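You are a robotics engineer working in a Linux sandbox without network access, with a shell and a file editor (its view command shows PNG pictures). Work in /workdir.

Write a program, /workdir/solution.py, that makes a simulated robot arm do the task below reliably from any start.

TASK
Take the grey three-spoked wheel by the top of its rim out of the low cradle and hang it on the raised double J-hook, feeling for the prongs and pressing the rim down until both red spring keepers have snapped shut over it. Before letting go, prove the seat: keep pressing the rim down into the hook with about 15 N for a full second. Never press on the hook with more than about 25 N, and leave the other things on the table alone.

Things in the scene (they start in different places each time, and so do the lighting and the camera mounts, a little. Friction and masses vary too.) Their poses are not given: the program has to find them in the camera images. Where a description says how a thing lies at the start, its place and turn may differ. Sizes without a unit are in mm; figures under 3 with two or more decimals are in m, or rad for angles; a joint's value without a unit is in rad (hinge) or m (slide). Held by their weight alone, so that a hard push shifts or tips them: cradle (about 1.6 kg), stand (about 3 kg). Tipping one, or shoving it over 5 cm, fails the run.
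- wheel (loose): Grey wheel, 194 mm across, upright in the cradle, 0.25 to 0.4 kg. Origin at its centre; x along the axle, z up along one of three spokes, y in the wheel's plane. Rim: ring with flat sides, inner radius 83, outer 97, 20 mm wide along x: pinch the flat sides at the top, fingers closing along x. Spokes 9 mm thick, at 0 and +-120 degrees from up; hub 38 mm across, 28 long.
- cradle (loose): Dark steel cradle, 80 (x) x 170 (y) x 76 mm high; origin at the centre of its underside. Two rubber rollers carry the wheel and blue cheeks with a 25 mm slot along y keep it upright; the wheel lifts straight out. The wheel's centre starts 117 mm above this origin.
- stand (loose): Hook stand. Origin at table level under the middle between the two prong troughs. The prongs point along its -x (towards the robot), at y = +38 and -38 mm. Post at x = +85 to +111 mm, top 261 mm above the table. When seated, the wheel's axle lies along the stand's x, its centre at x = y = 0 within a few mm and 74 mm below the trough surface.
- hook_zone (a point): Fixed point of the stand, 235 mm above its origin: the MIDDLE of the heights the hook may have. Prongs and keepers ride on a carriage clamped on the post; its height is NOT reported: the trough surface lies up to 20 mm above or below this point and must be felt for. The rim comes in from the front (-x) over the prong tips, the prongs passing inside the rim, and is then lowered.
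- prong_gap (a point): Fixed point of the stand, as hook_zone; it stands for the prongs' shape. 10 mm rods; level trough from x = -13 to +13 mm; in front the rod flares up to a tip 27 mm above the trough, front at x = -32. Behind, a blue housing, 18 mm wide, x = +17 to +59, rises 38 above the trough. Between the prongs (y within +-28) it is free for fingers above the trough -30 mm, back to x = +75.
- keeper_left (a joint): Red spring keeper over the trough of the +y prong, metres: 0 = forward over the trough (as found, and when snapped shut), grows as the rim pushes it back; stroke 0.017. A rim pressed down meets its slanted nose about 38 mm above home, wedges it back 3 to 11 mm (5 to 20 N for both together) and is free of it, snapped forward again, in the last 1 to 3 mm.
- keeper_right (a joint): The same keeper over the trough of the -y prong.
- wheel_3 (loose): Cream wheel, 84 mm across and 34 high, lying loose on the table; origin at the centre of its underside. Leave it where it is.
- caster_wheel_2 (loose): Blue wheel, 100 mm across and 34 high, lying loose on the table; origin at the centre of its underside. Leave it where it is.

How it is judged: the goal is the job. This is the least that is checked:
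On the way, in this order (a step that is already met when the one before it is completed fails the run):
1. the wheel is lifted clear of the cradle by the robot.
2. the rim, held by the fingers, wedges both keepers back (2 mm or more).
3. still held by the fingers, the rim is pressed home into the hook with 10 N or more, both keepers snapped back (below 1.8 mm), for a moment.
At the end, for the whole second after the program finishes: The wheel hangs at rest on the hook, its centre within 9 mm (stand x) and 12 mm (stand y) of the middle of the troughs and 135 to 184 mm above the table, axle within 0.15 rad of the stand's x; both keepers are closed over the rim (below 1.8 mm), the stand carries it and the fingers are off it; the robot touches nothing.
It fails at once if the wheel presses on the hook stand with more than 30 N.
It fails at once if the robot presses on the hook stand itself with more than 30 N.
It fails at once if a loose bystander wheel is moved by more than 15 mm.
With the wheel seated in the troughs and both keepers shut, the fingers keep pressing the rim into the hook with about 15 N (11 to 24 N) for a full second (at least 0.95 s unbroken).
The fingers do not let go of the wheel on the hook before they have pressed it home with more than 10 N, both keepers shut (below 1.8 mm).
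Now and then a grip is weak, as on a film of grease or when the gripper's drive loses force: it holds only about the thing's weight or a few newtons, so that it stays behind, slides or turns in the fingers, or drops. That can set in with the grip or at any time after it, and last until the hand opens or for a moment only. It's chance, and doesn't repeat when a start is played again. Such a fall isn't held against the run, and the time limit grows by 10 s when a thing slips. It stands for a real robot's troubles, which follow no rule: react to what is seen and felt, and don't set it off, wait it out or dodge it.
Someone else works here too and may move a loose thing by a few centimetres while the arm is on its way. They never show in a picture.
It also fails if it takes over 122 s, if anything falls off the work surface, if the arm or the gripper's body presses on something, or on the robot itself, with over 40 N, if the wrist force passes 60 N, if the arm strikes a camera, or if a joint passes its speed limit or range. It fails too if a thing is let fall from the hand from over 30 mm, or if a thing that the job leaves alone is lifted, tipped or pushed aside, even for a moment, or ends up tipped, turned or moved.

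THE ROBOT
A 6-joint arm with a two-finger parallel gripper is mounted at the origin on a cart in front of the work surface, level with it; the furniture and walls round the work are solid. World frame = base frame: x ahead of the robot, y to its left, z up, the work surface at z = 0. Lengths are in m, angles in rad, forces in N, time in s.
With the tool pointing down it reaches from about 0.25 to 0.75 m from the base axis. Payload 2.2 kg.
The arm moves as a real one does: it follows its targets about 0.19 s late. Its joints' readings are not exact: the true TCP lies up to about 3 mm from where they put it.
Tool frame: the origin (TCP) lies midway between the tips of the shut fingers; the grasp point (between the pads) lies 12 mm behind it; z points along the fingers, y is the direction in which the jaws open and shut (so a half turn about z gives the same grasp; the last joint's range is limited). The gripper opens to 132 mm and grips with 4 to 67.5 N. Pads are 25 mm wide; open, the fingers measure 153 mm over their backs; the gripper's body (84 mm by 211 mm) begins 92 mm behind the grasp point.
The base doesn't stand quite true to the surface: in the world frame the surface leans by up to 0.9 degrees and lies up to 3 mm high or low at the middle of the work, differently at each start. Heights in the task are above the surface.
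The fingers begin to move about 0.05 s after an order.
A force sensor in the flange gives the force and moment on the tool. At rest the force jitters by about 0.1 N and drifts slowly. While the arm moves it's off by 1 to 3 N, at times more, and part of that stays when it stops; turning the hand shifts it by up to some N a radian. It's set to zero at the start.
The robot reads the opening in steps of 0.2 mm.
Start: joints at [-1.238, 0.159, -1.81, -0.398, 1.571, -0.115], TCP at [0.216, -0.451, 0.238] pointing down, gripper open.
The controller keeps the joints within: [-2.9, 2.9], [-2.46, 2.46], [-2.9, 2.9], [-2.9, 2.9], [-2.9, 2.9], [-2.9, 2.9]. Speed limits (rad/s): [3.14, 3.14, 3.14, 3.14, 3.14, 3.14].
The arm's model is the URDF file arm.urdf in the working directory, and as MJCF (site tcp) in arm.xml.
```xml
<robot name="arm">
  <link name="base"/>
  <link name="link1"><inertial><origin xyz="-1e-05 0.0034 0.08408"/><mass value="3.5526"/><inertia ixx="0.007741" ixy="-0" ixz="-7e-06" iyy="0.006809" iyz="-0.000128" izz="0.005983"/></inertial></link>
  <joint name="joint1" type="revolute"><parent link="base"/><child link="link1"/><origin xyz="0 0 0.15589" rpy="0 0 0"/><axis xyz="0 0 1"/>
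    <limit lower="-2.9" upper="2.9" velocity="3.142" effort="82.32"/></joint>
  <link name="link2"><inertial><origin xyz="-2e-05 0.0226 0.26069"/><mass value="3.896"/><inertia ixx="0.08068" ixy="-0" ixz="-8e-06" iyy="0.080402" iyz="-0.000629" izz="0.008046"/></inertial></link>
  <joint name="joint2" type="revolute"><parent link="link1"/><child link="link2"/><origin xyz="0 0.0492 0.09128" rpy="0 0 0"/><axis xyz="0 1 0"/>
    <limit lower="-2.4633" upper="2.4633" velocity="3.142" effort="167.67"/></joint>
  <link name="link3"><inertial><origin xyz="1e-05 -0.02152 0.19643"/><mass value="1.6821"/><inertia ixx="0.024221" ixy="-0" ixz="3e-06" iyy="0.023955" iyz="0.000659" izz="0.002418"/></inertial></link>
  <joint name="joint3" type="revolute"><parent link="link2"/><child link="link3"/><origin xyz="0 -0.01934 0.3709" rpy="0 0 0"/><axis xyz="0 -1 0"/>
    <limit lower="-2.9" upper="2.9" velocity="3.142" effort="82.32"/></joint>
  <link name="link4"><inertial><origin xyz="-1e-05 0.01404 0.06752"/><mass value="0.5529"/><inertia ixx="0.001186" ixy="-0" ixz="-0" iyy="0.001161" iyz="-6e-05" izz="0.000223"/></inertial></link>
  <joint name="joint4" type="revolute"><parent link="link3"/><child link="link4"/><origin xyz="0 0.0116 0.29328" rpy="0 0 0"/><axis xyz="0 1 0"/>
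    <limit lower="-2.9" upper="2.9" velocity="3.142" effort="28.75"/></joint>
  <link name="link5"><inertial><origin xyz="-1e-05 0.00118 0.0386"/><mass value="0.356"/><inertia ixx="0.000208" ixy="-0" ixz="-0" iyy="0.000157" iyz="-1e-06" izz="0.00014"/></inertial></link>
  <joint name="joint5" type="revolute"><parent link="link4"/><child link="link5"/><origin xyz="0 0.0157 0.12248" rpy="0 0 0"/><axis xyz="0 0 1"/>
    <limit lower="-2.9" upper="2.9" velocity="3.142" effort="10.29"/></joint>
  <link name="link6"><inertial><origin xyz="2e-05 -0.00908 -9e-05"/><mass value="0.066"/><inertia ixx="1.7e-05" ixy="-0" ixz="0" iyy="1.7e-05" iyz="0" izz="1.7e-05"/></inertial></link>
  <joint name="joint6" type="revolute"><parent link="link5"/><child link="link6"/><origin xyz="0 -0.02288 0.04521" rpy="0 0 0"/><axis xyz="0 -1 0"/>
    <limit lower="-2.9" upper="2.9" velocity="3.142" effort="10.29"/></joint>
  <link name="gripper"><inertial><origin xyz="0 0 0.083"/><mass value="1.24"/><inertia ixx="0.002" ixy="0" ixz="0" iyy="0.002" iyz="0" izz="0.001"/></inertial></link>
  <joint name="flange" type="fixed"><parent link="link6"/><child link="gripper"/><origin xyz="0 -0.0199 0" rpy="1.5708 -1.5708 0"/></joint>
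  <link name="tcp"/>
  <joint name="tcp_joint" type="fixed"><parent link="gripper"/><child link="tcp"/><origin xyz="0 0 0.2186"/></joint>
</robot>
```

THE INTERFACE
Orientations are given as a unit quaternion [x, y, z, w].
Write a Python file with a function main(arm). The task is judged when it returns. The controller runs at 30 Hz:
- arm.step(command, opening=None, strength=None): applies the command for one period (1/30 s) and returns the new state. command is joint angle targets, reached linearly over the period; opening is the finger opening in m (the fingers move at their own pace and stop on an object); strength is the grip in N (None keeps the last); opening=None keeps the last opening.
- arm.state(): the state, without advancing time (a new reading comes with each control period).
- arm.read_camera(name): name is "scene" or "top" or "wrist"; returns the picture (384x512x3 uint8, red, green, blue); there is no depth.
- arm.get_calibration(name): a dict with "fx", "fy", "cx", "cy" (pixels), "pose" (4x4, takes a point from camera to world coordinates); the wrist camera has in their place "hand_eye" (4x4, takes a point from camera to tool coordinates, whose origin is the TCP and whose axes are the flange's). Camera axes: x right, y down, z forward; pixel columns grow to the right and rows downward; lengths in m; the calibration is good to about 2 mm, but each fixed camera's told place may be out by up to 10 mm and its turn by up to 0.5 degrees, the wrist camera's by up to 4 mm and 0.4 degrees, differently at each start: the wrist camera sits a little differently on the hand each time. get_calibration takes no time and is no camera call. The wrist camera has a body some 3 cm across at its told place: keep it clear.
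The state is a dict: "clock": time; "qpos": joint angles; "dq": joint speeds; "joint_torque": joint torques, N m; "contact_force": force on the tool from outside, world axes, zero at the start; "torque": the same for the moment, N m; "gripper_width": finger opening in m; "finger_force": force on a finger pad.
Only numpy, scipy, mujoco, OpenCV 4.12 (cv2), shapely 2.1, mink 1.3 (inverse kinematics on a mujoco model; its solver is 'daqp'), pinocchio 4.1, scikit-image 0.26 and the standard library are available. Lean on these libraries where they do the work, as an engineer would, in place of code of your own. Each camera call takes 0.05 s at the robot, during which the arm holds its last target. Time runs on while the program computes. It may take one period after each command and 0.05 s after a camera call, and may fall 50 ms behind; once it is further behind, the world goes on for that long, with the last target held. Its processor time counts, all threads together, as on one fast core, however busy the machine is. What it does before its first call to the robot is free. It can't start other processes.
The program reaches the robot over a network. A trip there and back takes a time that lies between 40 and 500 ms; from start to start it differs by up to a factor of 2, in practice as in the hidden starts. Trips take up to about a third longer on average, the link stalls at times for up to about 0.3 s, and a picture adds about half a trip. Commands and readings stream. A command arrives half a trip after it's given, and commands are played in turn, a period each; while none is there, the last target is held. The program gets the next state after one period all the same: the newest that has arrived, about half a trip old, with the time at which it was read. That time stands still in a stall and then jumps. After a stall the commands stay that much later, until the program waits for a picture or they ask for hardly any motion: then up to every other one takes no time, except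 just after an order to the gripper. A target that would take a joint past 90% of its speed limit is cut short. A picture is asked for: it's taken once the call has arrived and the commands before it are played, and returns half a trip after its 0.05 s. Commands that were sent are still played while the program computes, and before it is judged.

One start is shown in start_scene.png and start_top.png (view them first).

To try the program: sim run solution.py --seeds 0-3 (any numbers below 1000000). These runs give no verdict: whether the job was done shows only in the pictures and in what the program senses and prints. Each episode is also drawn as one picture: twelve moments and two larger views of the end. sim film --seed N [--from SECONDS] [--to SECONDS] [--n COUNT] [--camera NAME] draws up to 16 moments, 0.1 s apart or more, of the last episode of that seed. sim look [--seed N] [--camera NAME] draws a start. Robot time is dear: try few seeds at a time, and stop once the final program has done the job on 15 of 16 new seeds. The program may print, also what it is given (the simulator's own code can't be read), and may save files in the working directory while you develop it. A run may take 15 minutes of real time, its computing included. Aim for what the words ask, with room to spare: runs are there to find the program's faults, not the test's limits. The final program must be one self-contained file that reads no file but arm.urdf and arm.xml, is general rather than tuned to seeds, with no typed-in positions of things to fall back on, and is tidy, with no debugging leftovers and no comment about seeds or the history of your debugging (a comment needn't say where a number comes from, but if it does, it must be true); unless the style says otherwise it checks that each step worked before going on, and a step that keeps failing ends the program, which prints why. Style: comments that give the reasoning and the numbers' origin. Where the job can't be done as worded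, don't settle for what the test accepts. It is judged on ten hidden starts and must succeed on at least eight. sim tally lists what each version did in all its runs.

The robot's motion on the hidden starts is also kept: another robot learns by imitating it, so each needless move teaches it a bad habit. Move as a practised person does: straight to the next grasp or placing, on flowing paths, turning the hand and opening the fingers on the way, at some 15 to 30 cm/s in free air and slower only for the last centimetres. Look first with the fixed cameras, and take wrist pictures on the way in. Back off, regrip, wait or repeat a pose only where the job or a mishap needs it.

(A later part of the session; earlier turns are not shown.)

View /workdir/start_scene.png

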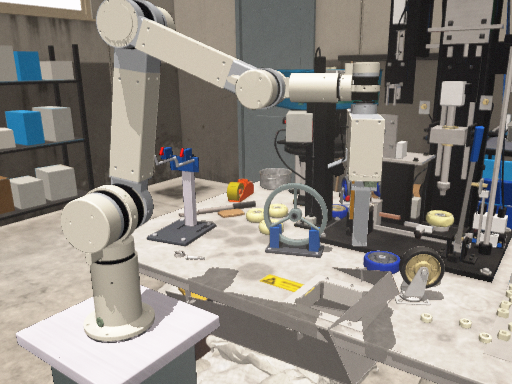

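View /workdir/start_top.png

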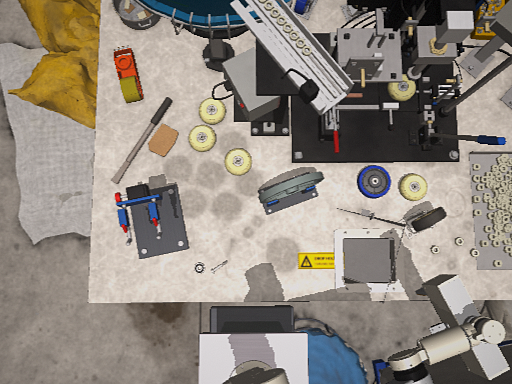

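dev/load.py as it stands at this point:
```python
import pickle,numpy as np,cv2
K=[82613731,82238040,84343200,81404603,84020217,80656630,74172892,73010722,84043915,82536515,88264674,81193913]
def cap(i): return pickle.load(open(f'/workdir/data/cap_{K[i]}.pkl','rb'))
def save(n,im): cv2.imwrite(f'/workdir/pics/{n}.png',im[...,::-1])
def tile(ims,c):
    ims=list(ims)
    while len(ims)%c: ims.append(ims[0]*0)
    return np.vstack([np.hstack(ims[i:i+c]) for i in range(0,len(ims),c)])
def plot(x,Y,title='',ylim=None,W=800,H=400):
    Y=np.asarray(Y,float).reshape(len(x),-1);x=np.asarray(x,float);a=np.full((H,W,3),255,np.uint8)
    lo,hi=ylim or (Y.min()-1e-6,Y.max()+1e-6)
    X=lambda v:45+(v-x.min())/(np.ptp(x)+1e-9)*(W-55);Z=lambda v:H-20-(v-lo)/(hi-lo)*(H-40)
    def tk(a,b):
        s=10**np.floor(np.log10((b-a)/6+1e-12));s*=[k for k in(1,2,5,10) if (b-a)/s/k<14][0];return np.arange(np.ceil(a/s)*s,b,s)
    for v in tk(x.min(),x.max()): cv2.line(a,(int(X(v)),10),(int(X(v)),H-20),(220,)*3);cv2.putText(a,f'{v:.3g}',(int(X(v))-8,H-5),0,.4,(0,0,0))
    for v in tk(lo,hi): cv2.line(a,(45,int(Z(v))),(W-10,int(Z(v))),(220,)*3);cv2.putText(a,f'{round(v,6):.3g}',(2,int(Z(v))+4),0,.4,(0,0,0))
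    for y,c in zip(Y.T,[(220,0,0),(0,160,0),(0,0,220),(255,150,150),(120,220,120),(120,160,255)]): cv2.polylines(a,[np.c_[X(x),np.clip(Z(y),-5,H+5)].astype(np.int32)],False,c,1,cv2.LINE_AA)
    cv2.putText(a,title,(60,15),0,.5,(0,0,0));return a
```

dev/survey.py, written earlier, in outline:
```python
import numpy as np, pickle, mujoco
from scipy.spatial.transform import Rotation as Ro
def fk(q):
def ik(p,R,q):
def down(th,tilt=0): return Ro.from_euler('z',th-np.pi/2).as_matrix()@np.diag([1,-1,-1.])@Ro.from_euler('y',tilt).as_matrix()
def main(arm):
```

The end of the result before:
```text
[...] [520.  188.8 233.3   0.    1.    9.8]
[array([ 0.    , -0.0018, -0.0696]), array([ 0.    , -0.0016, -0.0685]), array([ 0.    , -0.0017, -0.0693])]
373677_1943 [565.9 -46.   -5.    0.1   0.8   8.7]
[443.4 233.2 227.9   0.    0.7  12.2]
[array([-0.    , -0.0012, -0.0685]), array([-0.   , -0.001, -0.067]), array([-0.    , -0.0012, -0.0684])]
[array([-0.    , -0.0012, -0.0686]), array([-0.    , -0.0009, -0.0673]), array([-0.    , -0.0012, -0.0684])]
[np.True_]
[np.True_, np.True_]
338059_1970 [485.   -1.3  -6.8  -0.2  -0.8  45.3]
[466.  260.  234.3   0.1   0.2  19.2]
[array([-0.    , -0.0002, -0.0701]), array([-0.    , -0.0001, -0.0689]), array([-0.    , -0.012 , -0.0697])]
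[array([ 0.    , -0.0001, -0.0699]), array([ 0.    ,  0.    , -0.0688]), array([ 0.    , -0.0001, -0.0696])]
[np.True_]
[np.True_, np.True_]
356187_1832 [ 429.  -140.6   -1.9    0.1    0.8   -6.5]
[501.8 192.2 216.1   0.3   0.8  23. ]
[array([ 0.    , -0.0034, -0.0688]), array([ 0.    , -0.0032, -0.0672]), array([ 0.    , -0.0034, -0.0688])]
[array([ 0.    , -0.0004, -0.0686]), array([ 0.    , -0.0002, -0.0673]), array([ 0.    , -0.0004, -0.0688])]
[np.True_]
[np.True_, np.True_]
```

```bash
cd /workdir; cat solution.py dev/wrap.py > dev/d.py; sim run dev/d.py --seeds 2,4,5,7,9,11 | grep -v drawn
```

```text
seed 2: ran (22.7 s, 0.41 s of it while the program computed)
  peaks (forces smoothed over 0.04 s; joint_speed as a share of its limit): {'wrist_N': 15.94, 'joint_speed': 0.29}
  printed:
      refine_cradle (([595.4, -142.9, -6.3], -0.11, 'shift', [-2.0, -6.9, -6.3], -0.02), [1.0, 0.48, 0.81])
      wheel_in_hand ([0.0, 0.1, -53.0], [0.79, 1.0])
      refine_hook (([406.6, 311.7, 230.7], -0.03, 'shift', [-5.4, -0.3, -4.3], -0.01), [0.89])
      bring_in True
      press (True, 17.6, [2.2, 1.0, 0.7], [-4.5, -1.1, 18.3, -0.4, 0.9, -0.0])
      keepers_shut ([True], [0.89])
      press (True, 19.1, [2.3, 1.0, 0.7], [-4.9, -1.7, 18.8, -0.5, 1.0, -0.0])
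      keepers_shut ([True, True], [0.69, 0.88])
      let_go [-0.2, 1.2, 3.1, -0.0, 0.0, -0.0]
    Done: the wheel hangs on the hook with both keepers shut.
    log 341412_2094 low-ff samples 1 [(19.7083, 0.0)]
seed 4: ran (25.59 s, 0.42 s of it while the program computed)
  peaks (forces smoothed over 0.04 s; joint_speed as a share of its limit): {'wrist_N': 12.93, 'joint_speed': 0.27}
  printed:
      refine_cradle (([540.6, -108.7, -1.7], 0.06, 'shift', [9.9, -4.7, -1.7], 0.03), [0.97, 0.88])
      wheel_in_hand ([0.0, -1.4, -66.5], [0.93, 0.82])
      refine_hook (([519.6, 188.3, 232.2], 0.17, 'shift', [9.6, 0.3, -2.8], -0.0), [0.86])
      bring_in True
      press (False, 16.2, [-0.0, -0.0, -8.0], [1.4, 0.6, 7.6, 0.0, -0.3, -0.0])
      wheel_in_hand ([0.0, -1.8, -59.5], [0.77, 0.83])
    The fingers slide on the rim.
      press (True, 20.4, [0.8, 0.2, -13.6], [-4.5, 0.1, 16.6, -0.1, 1.0, -0.0])
      keepers_shut ([True], [0.88])
      press (True, 21.9, [0.9, 0.2, -13.6], [-4.5, 0.2, 17.1, -0.1, 1.0, -0.0])
      keepers_shut ([True, True], [0.67, 0.78])
      let_go [-0.3, 0.6, 4.1, 0.0, 0.0, -0.0]
    Done: the wheel hangs on the hook with both keepers shut.
    log 371386_2370 low-ff samples 1 [(22.525, 0.0)]
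seed 5: ran (23.17 s, 0.76 s of it while the program computed)
  peaks (forces smoothed over 0.04 s; joint_speed as a share of its limit): {'wrist_N': 15.01, 'joint_speed': 0.28}
  printed:
      refine_cradle (([621.6, -190.5, -3.3], -0.16, 'shift', [8.3, -3.8, -3.3], -0.1), [1.0, 0.43, 0.75, 0.51, 0.2, 0.14])
      wheel_in_hand ([0.0, -1.4, -56.2], [0.73, 0.81])
      refine_hook (([504.7, 295.8, 232.3], 0.03, 'shift', [2.7, -0.2, -2.7], -0.0), [0.92])
      bring_in True
      press (True, 18.1, [2.4, 0.8, -1.6], [-4.6, -0.2, 16.8, 0.1, 1.1, 0.1])
      keepers_shut ([True], [0.9])
      press (True, 19.6, [2.4, 0.8, -1.6], [-5.0, -0.0, 17.0, 0.1, 1.0, 0.0])
      keepers_shut ([True, True], [0.88, 0.78])
      let_go [0.0, 0.1, 2.6, -0.0, -0.0, 0.0]
    Done: the wheel hangs on the hook with both keepers shut.
    log 334666_2141 low-ff samples 0 []
seed 7: ran (34.37 s, 0.52 s of it while the program computed)
  peaks (forces smoothed over 0.04 s; joint_speed as a share of its limit): {'wrist_N': 8.98, 'joint_speed': 0.26}
  printed:
      refine_cradle (([511.7, 38.2, -1.0], 0.09, 'shift', [-5.6, 0.9, -1.0], -0.03), [0.95, 0.87])
      wheel_in_hand ([0.0, -1.9, -75.6], [0.91, 0.93])
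    The grip did not hold; taking the wheel anew.
      refine_cradle (([511.9, 37.9, -1.9], 0.09, 'shift', [0.2, -0.3, -0.9], 0.0), [0.85])
      wheel_in_hand ([-0.0, -0.9, -69.2], [0.82, 0.78])
    The grip did not hold; taking the wheel anew.
      refine_cradle (([511.9, 38.0, -1.6], 0.09, 'shift', [-0.0, 0.1, 0.3], 0.0), [0.89])
      wheel_in_hand ([0.0, -1.5, -65.2], [0.89, 0.82])
    The grip did not hold; taking the wheel anew.
      refine_cradle (([511.9, 37.9, -0.7], 0.09, 'shift', [0.0, -0.1, 0.9], -0.0), [0.75, 0.51, 0.57, 0.6, 0.5])
      wheel_in_hand ([-0.0, -2.2, -70.5], [0.84, 0.77])
    The grip did not hold; taking the wheel anew.
    Stopped: the fingers keep losing the wheel.
    log 345652_3285 low-ff samples 49 [(6.0833, 26.19987577199936)]
seed 9: ran (21.72 s, 0.37 s of it while the program computed)
  peaks (forces smoothed over 0.04 s; joint_speed as a share of its limit): {'wrist_N': 17.36, 'joint_speed': 0.31}
  printed:
      refine_cradle (([562.4, -143.2, -4.5], 0.42, 'shift', [-8.3, -7.2, -4.5], -0.01), [0.87, 0.83])
      wheel_in_hand ([0.0, 0.0, -51.3], [0.77, 0.76])
      refine_hook (([475.0, 273.9, 209.9], -0.08, 'shift', [-7.0, -2.1, -25.1], -0.01), [0.74])
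      bring_in True
      press (True, 16.8, [2.5, 0.1, -0.7], [-5.1, -1.5, 19.1, -0.6, 1.0, -0.1])
      keepers_shut ([True], [0.64])
      press (True, 18.2, [2.7, -0.0, -0.7], [-5.3, -0.3, 20.4, -0.3, 1.0, -0.0])
      keepers_shut ([True, True], [0.73, 0.65])
      let_go [-0.0, 0.8, 2.7, -0.0, 0.0, -0.0]
    Done: the wheel hangs on the hook with both keepers shut.
    log 349348_1999 low-ff samples 1 [(18.7, 0.0)]
seed 11: ran (24.66 s, 0.54 s of it while the program computed)
  peaks (forces smoothed over 0.04 s; joint_speed as a share of its limit): {'wrist_N': 18.17, 'joint_speed': 0.36}
  printed:
      refine_cradle (([622.8, -172.8, -4.1], -0.38, 'shift', [17.5, 0.6, -4.1], 0.07), [0.98, 0.68, 0.23, 0.32, 0.34, 0.24])
      wheel_in_hand ([0.0, -2.1, -53.7], [0.66, 0.89])
      refine_hook (([473.2, 193.6, 232.4], -0.08, 'shift', [15.2, 3.6, -2.6], -0.06), [0.91])
      bring_in True
      press (True, 17.8, [2.6, 0.2, -2.1], [-6.0, -3.5, 17.5, -0.8, 1.1, -0.1])
      keepers_shut ([True], [0.89])
      press (True, 21.0, [2.9, 0.2, -2.1], [-5.4, 0.0, 19.1, -0.2, 1.0, -0.1])
      keepers_shut ([True, True], [0.67, 0.91])
      let_go [-0.6, -0.7, 2.9, -0.0, 0.0, -0.0]
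    Done: the wheel hangs on the hook with both keepers shut.
    log 324497_2283 low-ff samples 1 [(21.575, 0.0)]
6 run
```

```bash
cd /workdir/dev; cat > pg.py <<'E'
from load import *
import sys
from survey import fk
out=[]
for a in sys.argv[1:]:
    k,t0,t1=a.split(',')
    log,pics,M=pickle.load(open(f'/workdir/data/run_{k}.pkl','rb'))
    log=[l for l in log if float(t0)<l[2]['clock']<float(t1)]
    t=np.array([l[2]['clock'] for l in log]);F=np.array([np.r_[l[2]['contact_force'],5*l[2]['torque'][:2]] for l in log])
    m=1e3*np.array([fk(l[2]['qpos'])[:3,3] for l in log]);cm=1e3*np.array([fk(l[0])[:3,3] for l in log]);o=cm[cm[:,2].argmin()]
    out+=[plot(t,F,k+' F 5M',W=660,H=330),plot(t,[[l[2]['gripper_width']*1e3,l[2]['finger_force']] for l in log],'width, ff',W=660,H=330),plot(t,np.c_[m-o,cm-o],'pos',(-30,70),W=660,H=330)]
save('p',tile(out,3))
E
python3 pg.py 345652_3285,3,18 371386_2370,3,23 334666_2141,4,10 324497_2283,4,10 341412_2094,4,10
```

View /workdir/pics/p.png

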